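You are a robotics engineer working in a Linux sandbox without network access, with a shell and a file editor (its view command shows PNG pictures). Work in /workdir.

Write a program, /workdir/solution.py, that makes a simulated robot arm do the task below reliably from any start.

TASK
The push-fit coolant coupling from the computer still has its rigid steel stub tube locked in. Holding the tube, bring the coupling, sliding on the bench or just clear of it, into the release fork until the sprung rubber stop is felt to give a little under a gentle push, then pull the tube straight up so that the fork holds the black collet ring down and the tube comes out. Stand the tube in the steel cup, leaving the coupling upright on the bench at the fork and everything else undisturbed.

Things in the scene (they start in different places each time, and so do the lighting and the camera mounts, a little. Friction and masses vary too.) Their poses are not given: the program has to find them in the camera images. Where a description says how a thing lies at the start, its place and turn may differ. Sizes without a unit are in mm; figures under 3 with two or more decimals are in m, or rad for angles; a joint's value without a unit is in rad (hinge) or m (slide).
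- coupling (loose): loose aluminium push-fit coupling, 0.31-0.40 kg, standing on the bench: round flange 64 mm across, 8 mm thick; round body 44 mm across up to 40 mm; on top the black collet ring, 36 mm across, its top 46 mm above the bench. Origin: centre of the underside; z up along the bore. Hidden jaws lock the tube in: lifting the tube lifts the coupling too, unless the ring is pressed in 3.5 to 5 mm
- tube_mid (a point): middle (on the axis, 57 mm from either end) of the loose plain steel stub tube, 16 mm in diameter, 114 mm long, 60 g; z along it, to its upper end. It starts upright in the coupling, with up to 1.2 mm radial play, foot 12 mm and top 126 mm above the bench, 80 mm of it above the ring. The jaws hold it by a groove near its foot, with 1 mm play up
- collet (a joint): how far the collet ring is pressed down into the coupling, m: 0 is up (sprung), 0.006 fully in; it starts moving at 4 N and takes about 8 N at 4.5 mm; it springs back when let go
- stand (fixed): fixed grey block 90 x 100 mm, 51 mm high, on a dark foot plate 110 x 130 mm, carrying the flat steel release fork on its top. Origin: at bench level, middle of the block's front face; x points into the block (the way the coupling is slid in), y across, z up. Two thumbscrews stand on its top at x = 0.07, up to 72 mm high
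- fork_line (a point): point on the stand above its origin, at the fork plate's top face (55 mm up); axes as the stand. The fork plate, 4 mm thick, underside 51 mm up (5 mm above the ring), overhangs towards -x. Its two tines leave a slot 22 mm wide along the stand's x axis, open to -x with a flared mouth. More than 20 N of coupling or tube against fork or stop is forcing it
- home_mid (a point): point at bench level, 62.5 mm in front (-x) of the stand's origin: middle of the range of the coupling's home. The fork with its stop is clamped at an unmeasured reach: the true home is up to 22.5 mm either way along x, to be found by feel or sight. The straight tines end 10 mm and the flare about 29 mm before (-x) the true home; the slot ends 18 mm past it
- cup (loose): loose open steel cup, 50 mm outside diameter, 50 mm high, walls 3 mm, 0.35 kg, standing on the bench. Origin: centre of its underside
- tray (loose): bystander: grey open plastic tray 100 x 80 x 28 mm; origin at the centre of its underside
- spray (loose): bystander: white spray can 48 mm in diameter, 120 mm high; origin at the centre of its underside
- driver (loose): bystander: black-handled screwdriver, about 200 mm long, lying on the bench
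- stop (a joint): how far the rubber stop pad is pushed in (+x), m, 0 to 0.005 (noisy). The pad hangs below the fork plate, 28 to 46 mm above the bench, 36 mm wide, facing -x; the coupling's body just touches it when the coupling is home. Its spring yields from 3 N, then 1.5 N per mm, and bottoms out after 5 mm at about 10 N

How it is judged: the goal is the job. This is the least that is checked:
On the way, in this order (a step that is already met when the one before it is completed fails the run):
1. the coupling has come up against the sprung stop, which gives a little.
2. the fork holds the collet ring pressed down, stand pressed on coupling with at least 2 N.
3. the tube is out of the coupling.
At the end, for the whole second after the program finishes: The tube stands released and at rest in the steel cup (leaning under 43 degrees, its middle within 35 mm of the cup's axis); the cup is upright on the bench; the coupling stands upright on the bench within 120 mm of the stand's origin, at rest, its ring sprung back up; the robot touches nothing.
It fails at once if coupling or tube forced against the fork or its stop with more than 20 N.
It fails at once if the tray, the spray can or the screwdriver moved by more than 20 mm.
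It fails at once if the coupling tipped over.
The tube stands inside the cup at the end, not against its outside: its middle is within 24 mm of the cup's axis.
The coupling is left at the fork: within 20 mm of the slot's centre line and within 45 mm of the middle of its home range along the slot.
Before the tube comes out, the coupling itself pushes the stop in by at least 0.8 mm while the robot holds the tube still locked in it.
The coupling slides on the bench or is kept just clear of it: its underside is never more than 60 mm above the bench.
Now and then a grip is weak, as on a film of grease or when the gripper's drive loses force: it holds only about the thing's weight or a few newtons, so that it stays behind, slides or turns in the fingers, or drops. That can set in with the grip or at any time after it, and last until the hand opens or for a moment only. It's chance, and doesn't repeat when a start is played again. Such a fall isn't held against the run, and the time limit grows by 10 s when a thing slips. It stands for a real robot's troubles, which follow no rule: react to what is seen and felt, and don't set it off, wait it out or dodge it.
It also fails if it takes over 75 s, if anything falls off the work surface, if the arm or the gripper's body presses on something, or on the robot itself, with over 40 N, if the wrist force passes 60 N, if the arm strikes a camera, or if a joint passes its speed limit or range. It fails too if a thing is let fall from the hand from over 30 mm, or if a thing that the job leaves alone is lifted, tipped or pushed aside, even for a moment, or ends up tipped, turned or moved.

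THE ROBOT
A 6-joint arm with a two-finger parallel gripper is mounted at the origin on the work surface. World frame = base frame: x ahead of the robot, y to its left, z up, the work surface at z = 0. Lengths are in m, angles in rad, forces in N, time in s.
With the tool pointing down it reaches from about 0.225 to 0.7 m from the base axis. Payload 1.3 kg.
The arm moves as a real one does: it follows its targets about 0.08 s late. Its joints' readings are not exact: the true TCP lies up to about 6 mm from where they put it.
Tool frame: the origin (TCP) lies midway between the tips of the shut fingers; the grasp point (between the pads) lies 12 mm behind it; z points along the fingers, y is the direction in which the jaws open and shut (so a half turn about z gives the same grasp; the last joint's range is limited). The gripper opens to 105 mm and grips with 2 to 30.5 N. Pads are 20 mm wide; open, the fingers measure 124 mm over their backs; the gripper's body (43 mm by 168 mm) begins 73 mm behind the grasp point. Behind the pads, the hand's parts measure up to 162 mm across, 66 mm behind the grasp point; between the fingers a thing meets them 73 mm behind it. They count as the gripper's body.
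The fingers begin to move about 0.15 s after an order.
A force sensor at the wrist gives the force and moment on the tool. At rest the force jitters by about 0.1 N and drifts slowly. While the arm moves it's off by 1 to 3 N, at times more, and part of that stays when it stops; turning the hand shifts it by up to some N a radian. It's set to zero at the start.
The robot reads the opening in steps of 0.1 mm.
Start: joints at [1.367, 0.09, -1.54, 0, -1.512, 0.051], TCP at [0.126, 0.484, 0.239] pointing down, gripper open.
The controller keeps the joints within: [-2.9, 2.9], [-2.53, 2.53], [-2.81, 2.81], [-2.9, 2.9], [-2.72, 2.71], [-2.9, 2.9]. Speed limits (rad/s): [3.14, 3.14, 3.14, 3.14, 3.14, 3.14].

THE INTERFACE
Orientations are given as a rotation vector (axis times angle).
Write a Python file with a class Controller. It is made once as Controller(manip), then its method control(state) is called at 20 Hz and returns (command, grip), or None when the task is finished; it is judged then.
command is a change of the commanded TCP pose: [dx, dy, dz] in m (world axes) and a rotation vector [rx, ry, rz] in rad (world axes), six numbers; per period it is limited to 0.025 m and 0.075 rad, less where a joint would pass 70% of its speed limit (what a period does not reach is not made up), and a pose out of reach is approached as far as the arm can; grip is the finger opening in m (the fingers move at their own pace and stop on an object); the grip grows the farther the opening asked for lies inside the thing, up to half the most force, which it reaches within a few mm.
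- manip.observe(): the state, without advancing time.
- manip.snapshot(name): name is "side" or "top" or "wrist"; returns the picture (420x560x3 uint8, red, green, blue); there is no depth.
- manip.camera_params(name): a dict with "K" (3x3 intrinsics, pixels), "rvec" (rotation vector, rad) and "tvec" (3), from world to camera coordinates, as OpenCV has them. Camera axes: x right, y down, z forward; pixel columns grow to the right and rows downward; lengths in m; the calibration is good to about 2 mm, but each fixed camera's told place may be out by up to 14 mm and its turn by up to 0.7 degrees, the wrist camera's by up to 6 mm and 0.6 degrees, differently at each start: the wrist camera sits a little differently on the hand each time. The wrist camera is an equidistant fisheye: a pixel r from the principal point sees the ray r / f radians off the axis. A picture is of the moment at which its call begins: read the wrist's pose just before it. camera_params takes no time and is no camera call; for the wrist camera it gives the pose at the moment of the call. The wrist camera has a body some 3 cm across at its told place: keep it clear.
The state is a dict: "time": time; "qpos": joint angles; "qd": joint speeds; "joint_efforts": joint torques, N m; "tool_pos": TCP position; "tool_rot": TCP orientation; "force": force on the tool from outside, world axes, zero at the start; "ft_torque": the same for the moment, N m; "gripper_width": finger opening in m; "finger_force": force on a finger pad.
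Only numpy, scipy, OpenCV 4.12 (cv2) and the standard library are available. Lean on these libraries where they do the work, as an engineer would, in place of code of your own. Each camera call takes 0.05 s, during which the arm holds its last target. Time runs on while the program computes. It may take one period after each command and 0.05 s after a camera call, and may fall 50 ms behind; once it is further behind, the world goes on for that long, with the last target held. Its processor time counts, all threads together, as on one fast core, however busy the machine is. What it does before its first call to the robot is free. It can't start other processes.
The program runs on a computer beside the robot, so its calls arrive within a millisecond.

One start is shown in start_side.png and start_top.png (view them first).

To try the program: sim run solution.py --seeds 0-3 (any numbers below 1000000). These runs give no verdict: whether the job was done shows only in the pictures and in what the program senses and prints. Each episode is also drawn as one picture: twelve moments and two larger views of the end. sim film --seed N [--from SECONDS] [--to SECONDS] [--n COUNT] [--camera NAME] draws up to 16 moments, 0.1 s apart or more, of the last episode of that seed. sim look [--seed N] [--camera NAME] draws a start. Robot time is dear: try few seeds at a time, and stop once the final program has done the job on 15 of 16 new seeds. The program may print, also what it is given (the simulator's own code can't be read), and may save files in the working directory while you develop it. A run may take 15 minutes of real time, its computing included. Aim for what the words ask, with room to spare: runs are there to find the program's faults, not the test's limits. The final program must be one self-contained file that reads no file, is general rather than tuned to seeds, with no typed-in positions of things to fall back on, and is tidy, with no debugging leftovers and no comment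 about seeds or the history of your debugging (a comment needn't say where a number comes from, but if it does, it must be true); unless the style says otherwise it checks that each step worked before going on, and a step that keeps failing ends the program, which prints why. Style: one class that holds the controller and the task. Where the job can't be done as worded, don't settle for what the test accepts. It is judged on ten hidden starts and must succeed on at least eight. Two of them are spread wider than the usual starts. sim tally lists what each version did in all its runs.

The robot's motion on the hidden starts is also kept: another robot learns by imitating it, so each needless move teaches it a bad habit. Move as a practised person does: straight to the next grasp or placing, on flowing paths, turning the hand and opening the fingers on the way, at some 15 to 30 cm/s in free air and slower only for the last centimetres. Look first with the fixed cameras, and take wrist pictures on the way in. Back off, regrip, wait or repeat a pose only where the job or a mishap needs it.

View /workdir/start_side.png

View /workdir/start_top.png

```bash
cd /workdir; ls -la; sim --help; sim run --help; sim look --help; sim film --help; nproc; python3 -c "import cv2,scipy;print(cv2.__version__,scipy.__version__)"
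```

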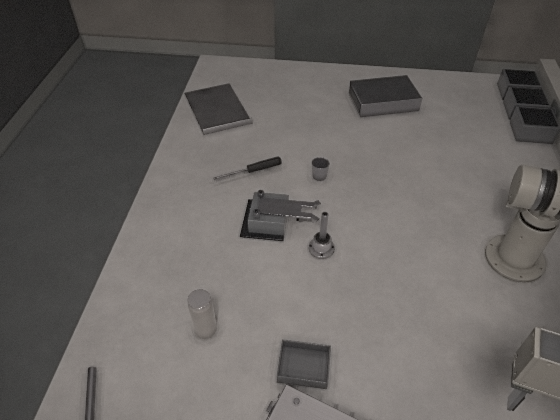

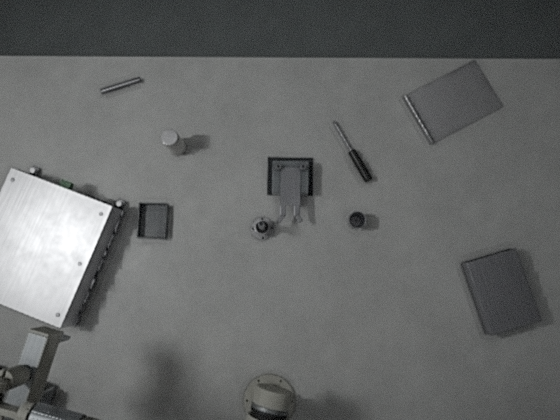

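```text
total 600
drwxr-xr-x  3 agent agent   4096 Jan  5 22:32 .
drwxr-xr-x 23 root  root    4096 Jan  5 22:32 ..
drwxr-xr-x  2 agent agent   4096 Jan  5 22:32 pics
-rw-r--r--  1 agent agent 276547 Jan  1  1970 start_side.png
-rw-r--r--  1 agent agent 322135 Jan  1  1970 start_top.png
usage: sim [-h] {run,look,film,tally} ...

positional arguments:
  {run,look,film,tally}

options:
  -h, --help            show this help message and exit
usage: sim run [-h] [--seeds SEEDS] [--film] program

positional arguments:
  program

options:
  -h, --help     show this help message and exit
  --seeds SEEDS
  --film
usage: sim look [-h] [--seed SEED] [--camera CAMERA]

options:
  -h, --help       show this help message and exit
  --seed SEED
  --camera CAMERA
usage: sim film [-h] [--seed SEED] [--from START] [--to STOP] [--n N]
                [--camera CAMERA]

options:
  -h, --help       show this help message and exit
  --seed SEED
  --from START
  --to STOP
  --n N
  --camera CAMERA
4
4.12.0 1.16.1
```

```bash
cd /workdir; for s in 0 1 2; do sim look --seed $s; done; sim look --seed 0 --camera wrist; sim look --seed 1 --camera top; ls -la pics; sim tally
```

```text
picture: /workdir/pics/look_1.png
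picture: /workdir/pics/look_2.png
picture: /workdir/pics/look_3.png
picture: /workdir/pics/look_4.png
picture: /workdir/pics/look_5.png
total 1452
drwxr-xr-x 2 agent agent   4096 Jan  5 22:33 .
drwxr-xr-x 3 agent agent   4096 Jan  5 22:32 ..
-rw-r--r-- 1 agent agent 277791 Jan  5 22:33 look_1.png
-rw-r--r-- 1 agent agent 281574 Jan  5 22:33 look_2.png
-rw-r--r-- 1 agent agent 272865 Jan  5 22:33 look_3.png
-rw-r--r-- 1 agent agent 331082 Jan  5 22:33 look_4.png
-rw-r--r-- 1 agent agent 311177 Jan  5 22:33 look_5.png
no runs yet
```

```bash
cd /workdir; for s in 0 2 3 4 5 6 7 8; do sim look --seed $s --camera top; done; python3 -c "
import cv2,numpy as np
r=lambda i:cv2.imread(f'pics/look_{i}.png')
cv2.imwrite('m1.png',np.vstack([np.hstack([r(1),r(2)]),np.hstack([r(3),r(4)])]))
cv2.imwrite('m2.png',np.vstack([np.hstack([r(5+3*j+i) for i in range(3)]) for j in range(3)]))"
```

View /workdir/m1.png

View /workdir/m2.png

```text
picture: /workdir/pics/look_6.png
picture: /workdir/pics/look_7.png
picture: /workdir/pics/look_8.png
picture: /workdir/pics/look_9.png
picture: /workdir/pics/look_10.png
picture: /workdir/pics/look_11.png
picture: /workdir/pics/look_12.png
picture: /workdir/pics/look_13.png
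```

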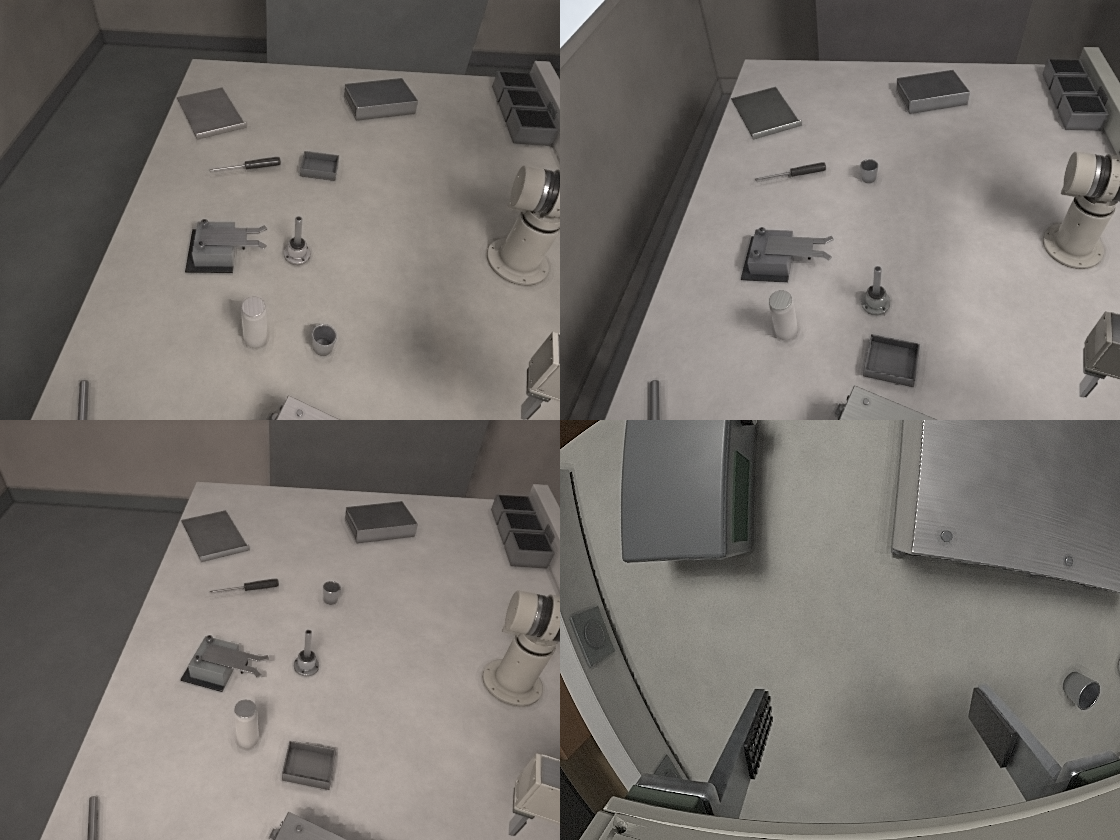

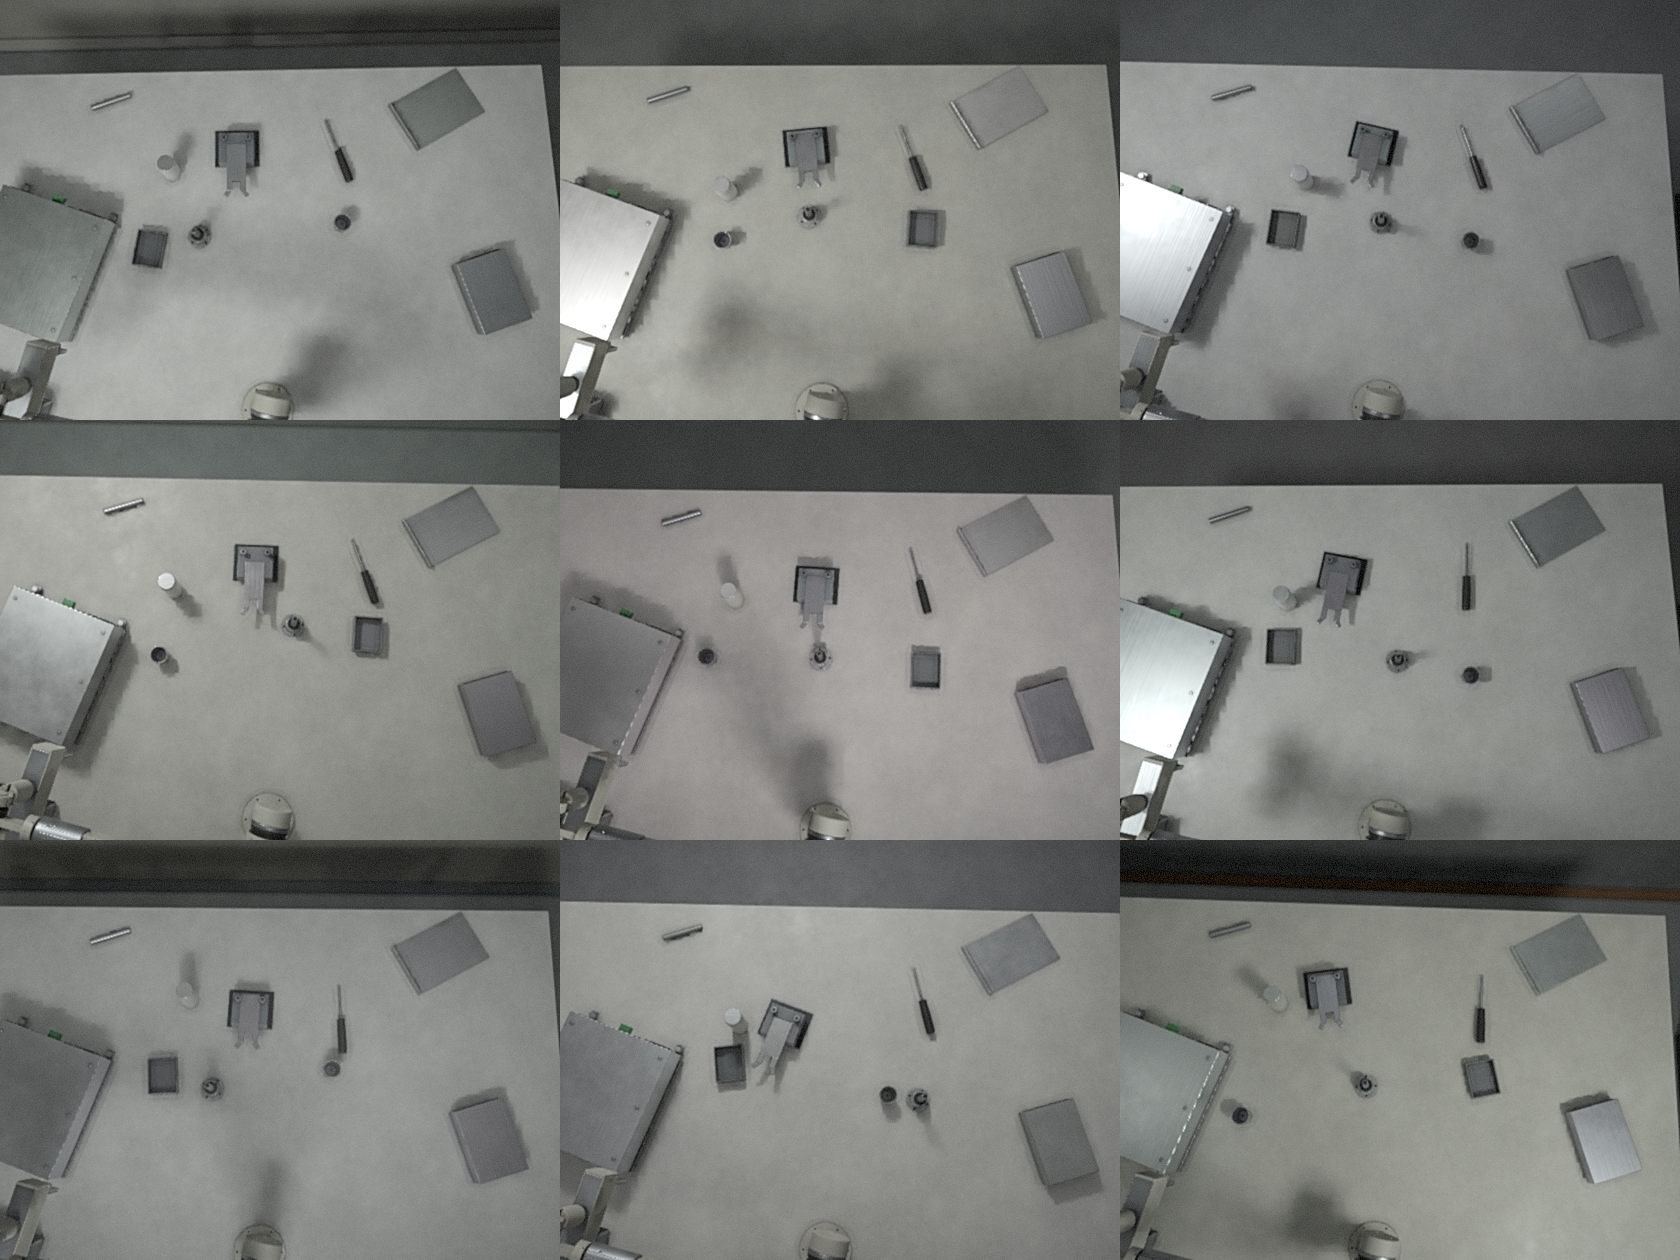

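```bash
cd /workdir; mkdir -p data; cat > cap.py <<'E'
import numpy as np, pickle, os, time
class Controller:
    def __init__(s,m): s.m=m
    def control(s,st):
        d={'st':st}
        for n in ('top','side','wrist'):
            d[n]=(s.m.camera_params(n),s.m.snapshot(n))
        d['top2']=s.m.snapshot('top')
        fn='/workdir/data/cap_%d.pkl'%int(abs(d['top'][0]['tvec'][0])*1e7)
        pickle.dump(d,open(fn,'wb'))
        print(fn); print(st); print({n:d[n][0] for n in ('top','side','wrist')})
        return None
E
time sim run cap.py --seeds 0-1; ls data
```

```text
seed 0: ran (1.5 s)
  peaks (forces smoothed over 0.04 s; joint_speed as a share of its limit): {'wrist_N': 0.01, 'joint_speed': 0.0}
  printed:
    /workdir/data/cap_208969.pkl
    {'time': 0.0, 'qpos': array([ 1.36749511e+00,  9.09438216e-02, -1.53980775e+00,  1.18269928e-04,
           -1.51150298e+00,  5.04872954e-02]), 'qd': array([ 0.00143284, -0.00081369, -0.00147227, -0.00081022, -0.00291612,
            0.00028249]), 'joint_efforts': array([ 1.14312472e-02, -9.16466104e+00,  1.01883105e+01, -3.46355468e-01,
            5.33840650e-03,  5.59964618e-03]), 'tool_pos': array([0.12549607, 0.48396899, 0.23817421]), 'tool_rot': array([ 2.48444944e+00,  1.92223049e+00, -9.09790709e-04]), 'force': array([0., 0., 0.]), 'ft_torque': array([-3.42851490e-05, -4.82403000e-04,  2.91810592e-04]), 'finger_force': 0.0, 'gripper_width': 0.10504200000000001}
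    {'top': {'K': array([[539.23085801,   0.        , 271.463323  ],
           [  0.        , 539.23085801, 199.31412908],
           [  0.        ,   0.        ,   1.        ]]), 'rvec': array([ 2.11560359, -2.14321317,  0.19045573]), 'tvec': array([-0.02089698,  0.56644182,  1.434046  ])}, 'side': {'K': array([[482.51758967,   0.        , 281.34690882],
           [  0.        , 482.51758967, 213.69333154],
           [  0.        ,   0.        ,   1.        ]]), 'rvec': array([ 0.15495145, -2.90063037,  1.14912915]), 'tvec': array([0.55154319, 0.10726339, 1.13971222])}, 'wrist': {'K': array([[325.1922621 ,   0.        , 277.01896822],
           [  0.        , 325.1922621 , 212.23444822],
           [  0.        ,   0.        ,   1.        ]]), 'rvec': array([-2.80647891,  0.356096  ,  0.057627  ]), 'tvec': array([0.01577141, 0.43601414, 0.54435739])}}
seed 1: ran (1.5 s)
  peaks (forces smoothed over 0.04 s; joint_speed as a share of its limit): {'wrist_N': 0.01, 'joint_speed': 0.0}
  printed:
    /workdir/data/cap_108766.pkl
    {'time': 0.0, 'qpos': array([ 1.36750090e+00,  9.09491223e-02, -1.53981581e+00,  1.12512657e-04,
           -1.51150134e+00,  5.05025942e-02]), 'qd': array([-0.00040425,  0.00048133, -0.00108045,  0.00018486,  0.00219592,
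            0.00260047]), 'joint_efforts': array([ 0.01444841, -9.18290582, 10.19519676, -0.34428923,  0.02071321,
            0.01299088]), 'tool_pos': array([0.12549448, 0.48396746, 0.23816798]), 'tool_rot': array([ 2.48444876e+00,  1.92221174e+00, -9.17891787e-04]), 'force': array([0., 0., 0.]), 'ft_torque': array([0.00559133, 0.00372734, 0.00210687]), 'finger_force': 0.0, 'gripper_width': 0.10504200000000001}
    {'top': {'K': array([[539.23085801,   0.        , 271.463323  ],
           [  0.        , 539.23085801, 199.31412908],
           [  0.        ,   0.        ,   1.        ]]), 'rvec': array([ 2.09905899, -2.14268146,  0.18628036]), 'tvec': array([0.01087662, 0.55196432, 1.44956524])}, 'side': {'K': array([[482.51758967,   0.        , 281.34690882],
           [  0.        , 482.51758967, 213.69333154],
           [  0.        ,   0.        ,   1.        ]]), 'rvec': array([ 0.08015004, -2.89100617,  1.13983147]), 'tvec': array([0.55313293, 0.07791472, 1.16218534])}, 'wrist': {'K': array([[325.1922621 ,   0.        , 277.01896822],
           [  0.        , 325.1922621 , 212.23444822],
           [  0.        ,   0.        ,   1.        ]]), 'rvec': array([-2.80647891,  0.356096  ,  0.057627  ]), 'tvec': array([0.01577211, 0.43601535, 0.54435294])}}
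2 run
cap_108766.pkl
cap_208969.pkl

real	0m1.783s
user	0m0.020s
sys	0m0.004s
```

```bash
cd /workdir; sed -i 's/; print(st).*//' cap.py; mv data/cap_208969.pkl data/s0.pkl; mv data/cap_108766.pkl data/s1.pkl; for s in 2 3 4 5 6 7 8 9 10 11; do sim run cap.py --seeds $s >/dev/null; mv data/cap_*.pkl data/s$s.pkl; done; ls data; sim tally
cat > a.py <<'E'
import pickle,numpy as np,cv2
from scipy.spatial.transform import Rotation as R
np.set_printoptions(precision=4,suppress=True)
d=pickle.load(open('data/s0.pkl','rb'))
Rt=R.from_rotvec(d['st']['tool_rot']).as_matrix();print(Rt)
for n in('top','side','wrist'):
    c=d[n][0];Rc=R.from_rotvec(c['rvec']).as_matrix();p=-Rc.T@c['tvec'];print(n,p,'\n',Rc.T)
print(Rt.T@(p-d['st']['tool_pos']),'\n',Rt.T@Rc.T)
rows=[]
for s in (0,4,7):
    d=pickle.load(open(f'data/s{s}.pkl','rb'))
    rows.append(np.hstack([cv2.resize(d['top'][1][110:280,130:400],None,fx=3,fy=3,interpolation=cv2.INTER_CUBIC),cv2.resize(d['side'][1][150:320,150:420],None,fx=3,fy=3,interpolation=cv2.INTER_CUBIC)]))
cv2.imwrite('m1.png',np.vstack(rows)[...,::-1])
E
python3 a.py
```

View /workdir/m1.png

```text
s0.pkl
s1.pkl
s10.pkl
s11.pkl
s2.pkl
s3.pkl
s4.pkl
s5.pkl
s6.pkl
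s7.pkl
s8.pkl
s9.pkl
version 1, cap.py: 2 runs, on seeds 0-1; peak wrist force 0 N, highest fall 0 mm, largest shift of a thing to be left alone 0 mm
version 2, cap.py: 10 runs, on seeds 2-11; peak wrist force 0 N, highest fall 0 mm, largest shift of a thing to be left alone 0 mm
The program as it stands hasn't run.
[[ 0.2511  0.968  -0.0002]
 [ 0.968  -0.2511 -0.0006]
 [-0.0007 -0.0001 -1.    ]]
top [ 0.3048 -0.0245  1.5114] 
 [[-0.013  -0.9843  0.1761]
 [-0.9999  0.0127 -0.0025]
 [ 0.0003 -0.1761 -0.9844]]
side [0.4975 0.7542 0.8934] 
 [[-0.9949 -0.0856  0.053 ]
 [-0.0987  0.7245 -0.6822]
 [ 0.02   -0.684  -0.7292]]
wrist [0.1307 0.5684 0.3827] 
 [[ 0.9683 -0.2374 -0.0781]
 [-0.2499 -0.9208 -0.2995]
 [-0.0008  0.3095 -0.9509]]
[ 0.083  -0.0162 -0.1446] 
 [[ 0.0013 -0.9511 -0.3089]
 [ 1.      0.0014 -0.0003]
 [ 0.0007 -0.3089  0.9511]]
```

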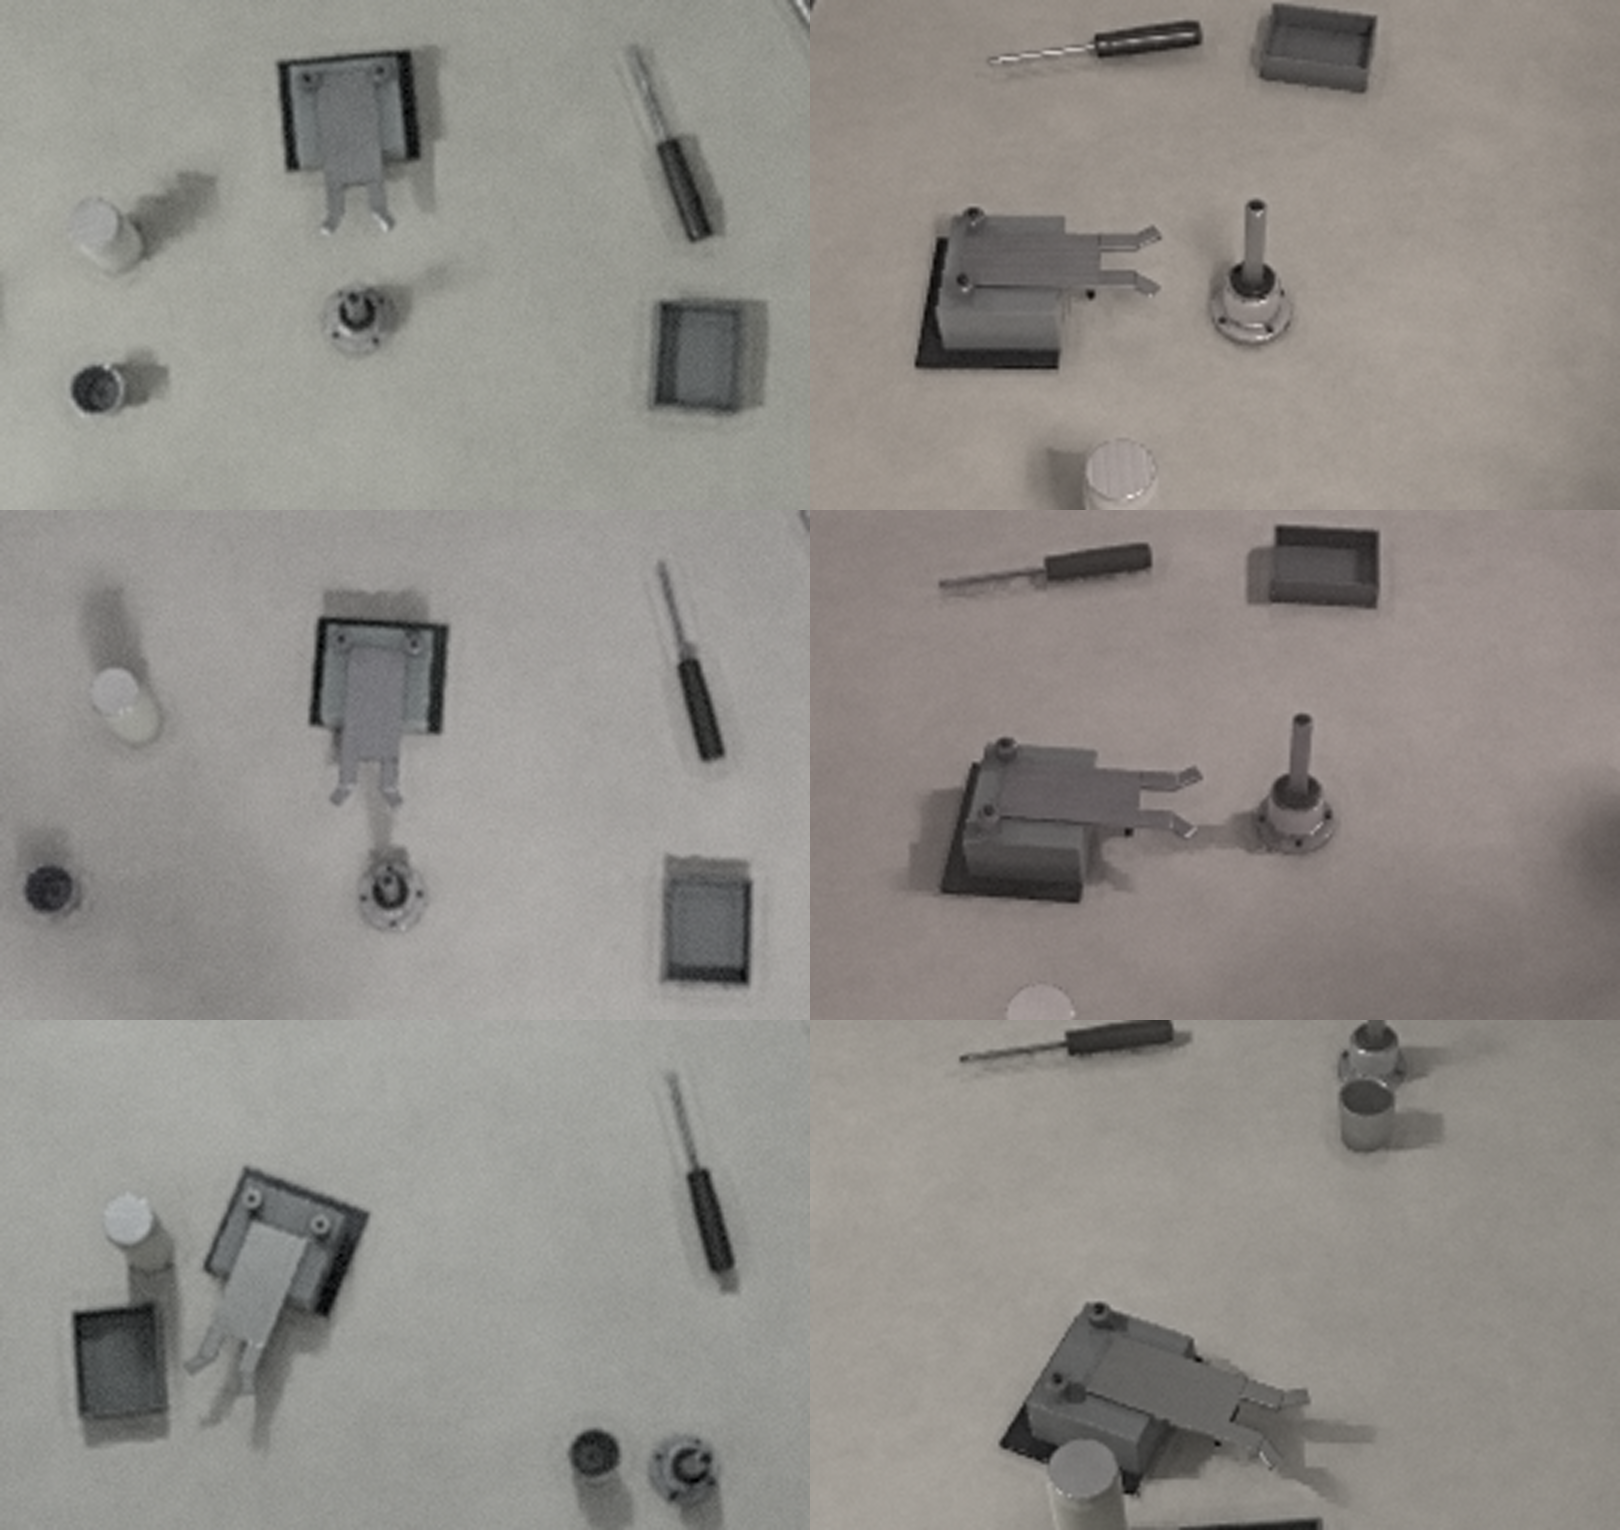

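```bash
cd /workdir; cat > a.py <<'E'
import pickle,numpy as np,cv2
rows=[]
for s in (0,1,4,7):
    d=pickle.load(open(f'data/s{s}.pkl','rb'))
    im=d['wrist'][1]
    rows.append(np.hstack([cv2.resize(im[245:405,a:a+110],None,fx=4,fy=4,interpolation=cv2.INTER_CUBIC) for a in(130,390)]))
cv2.imwrite('m1.png',np.vstack([np.hstack(rows[:2]),np.hstack(rows[2:])])[...,::-1])
E
python3 a.py
```

View /workdir/m1.png

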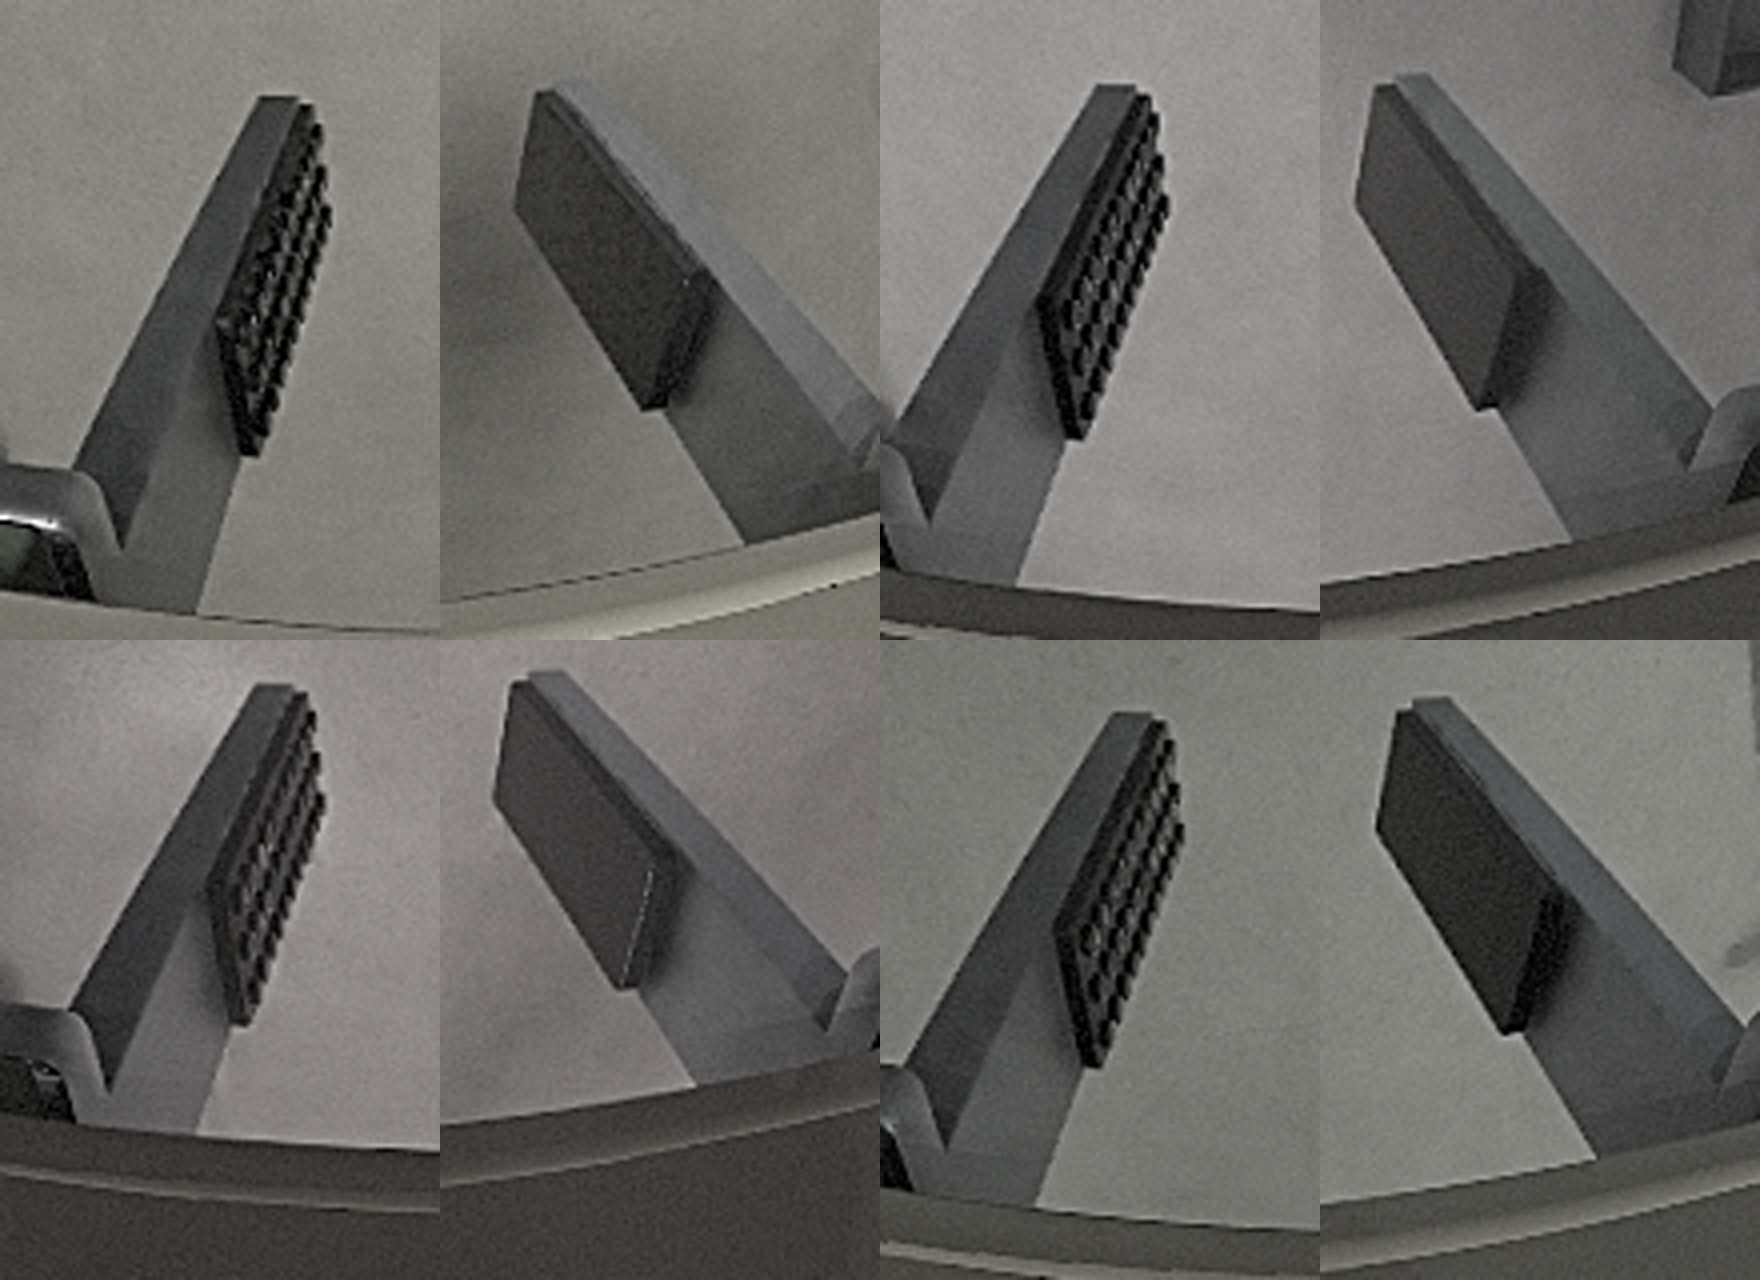

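```bash
cd /workdir; cat > survey.py <<'E'
import numpy as np, pickle
from scipy.spatial.transform import Rotation as R
def down(y): return R.from_euler('z',y)*R.from_euler('x',np.pi)
class Controller:
    def __init__(s,m): s.m=m; s.g=None
    def control(s,st):
        s.st=st
        if s.g is None: s.g=s.run()
        return next(s.g,None)
    def go(s,p,y,w,n):
        p=np.array(p);d=p-s.p;r=(down(y)*s.r.inv()).as_rotvec();u=np.diff(.5-.5*np.cos(np.linspace(0,np.pi,n+1)))
        for k in u: yield np.r_[d*k,r*k],w
        s.p=p;s.r=down(y)
        for i in range(6): yield np.zeros(6),w
        st=s.m.observe();s.L.append((st,s.m.camera_params('wrist'),s.m.snapshot('wrist')))
        print(st['time'],st['tool_pos']-p,st['force'],st['qpos'])
    def run(s):
        np.set_printoptions(precision=4,suppress=True)
        s.p=s.st['tool_pos'];s.r=R.from_rotvec(s.st['tool_rot']);s.L=[]
        c=s.m.camera_params('top');Rc=R.from_rotvec(c['rvec']).as_matrix();o=-Rc.T@c['tvec']
        def bp(u,v,z):
            d=Rc.T@np.linalg.solve(c['K'],[u,v,1]);return (o+d*(z-o[2])/d[2])[:2]
        a=bp(249,216,.02);cup=bp(162,239,.05);print(a,cup)
        yield from s.go([*cup,.22],.6,.105,35)
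        yield from s.go([*a,.2],0,.105,25)
        yield from s.go([*a,.145],0,.05,12)
        yield from s.go([a[0]+.1,a[1],.145],0,.05,15)
        yield from s.go([a[0]+.1,a[1],.09],0,.016,12)
        yield from s.go([a[0]+.1,a[1],.09],1.57,.016,36)
        yield from s.go([a[0]+.1,a[1],.15],1.57,.05,12)
        yield from s.go([a[0],a[1],.15],1.57,.05,15)
        pickle.dump(s.L,open('/workdir/data/survey.pkl','wb'))
E
sim run survey.py --seeds 0; python3 -c "
import pickle,cv2,numpy as np
L=pickle.load(open('data/survey.pkl','rb'));I=[l[2] for l in L]+[L[0][2]*0]
cv2.imwrite('m1.png',np.vstack([np.hstack(I[3*j:3*j+3]) for j in range(3)])[...,::-1])"
```

View /workdir/m1.png

```text
seed 0: ran (12.2 s)
  peaks (forces smoothed over 0.04 s; joint_speed as a share of its limit): {'wrist_N': 0.79, 'joint_speed': 0.44}
  printed:
    [0.525  0.0351] [0.4605 0.2706]
    2.05 [-0.     -0.0001  0.0005] [ 0.5765 -0.2915 -0.226 ] [ 0.5783  0.197  -1.4608  0.0001 -1.4826 -0.0219]
    3.65 [-0.0002 -0.0003  0.0004] [ 0.4889 -0.6177 -0.0896] [ 0.1141  0.1798 -1.5232 -0.0001 -1.438   0.1148]
    4.6 [-0.0001 -0.0002 -0.0003] [ 0.735  -0.7121 -0.1681] [ 0.1144  0.2128 -1.6063 -0.0001 -1.3229  0.1148]
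    5.7 [-0.0007  0.0007 -0.0011] [ 0.5507 -0.7964 -0.0619] [ 0.0977  0.5149 -1.2295 -0.0002 -1.399   0.097 ]
    6.65 [-0.0002 -0.     -0.0004] [ 0.729  -0.8159  0.0372] [ 0.0964  0.5538 -1.2946 -0.0002 -1.2937  0.0964]
    8.8 [-0.0002 -0.0002 -0.0004] [-0.1837  0.0834  0.0383] [ 0.096   0.5538 -1.2946  0.0002 -1.2937 -1.4742]
    9.75 [ 0.0004 -0.      0.0012] [-0.3577 -0.1972 -0.1217] [ 0.096   0.5112 -1.2186  0.0006 -1.4102 -1.4742]
    10.85 [ 0.0007 -0.0004  0.0015] [-0.2364  0.0046  0.0798] [ 0.1133  0.2081 -1.5966  0.0008 -1.3346 -1.4562]
seed 0 drawn, picture: /workdir/pics/film_13_0.png
1 run
```

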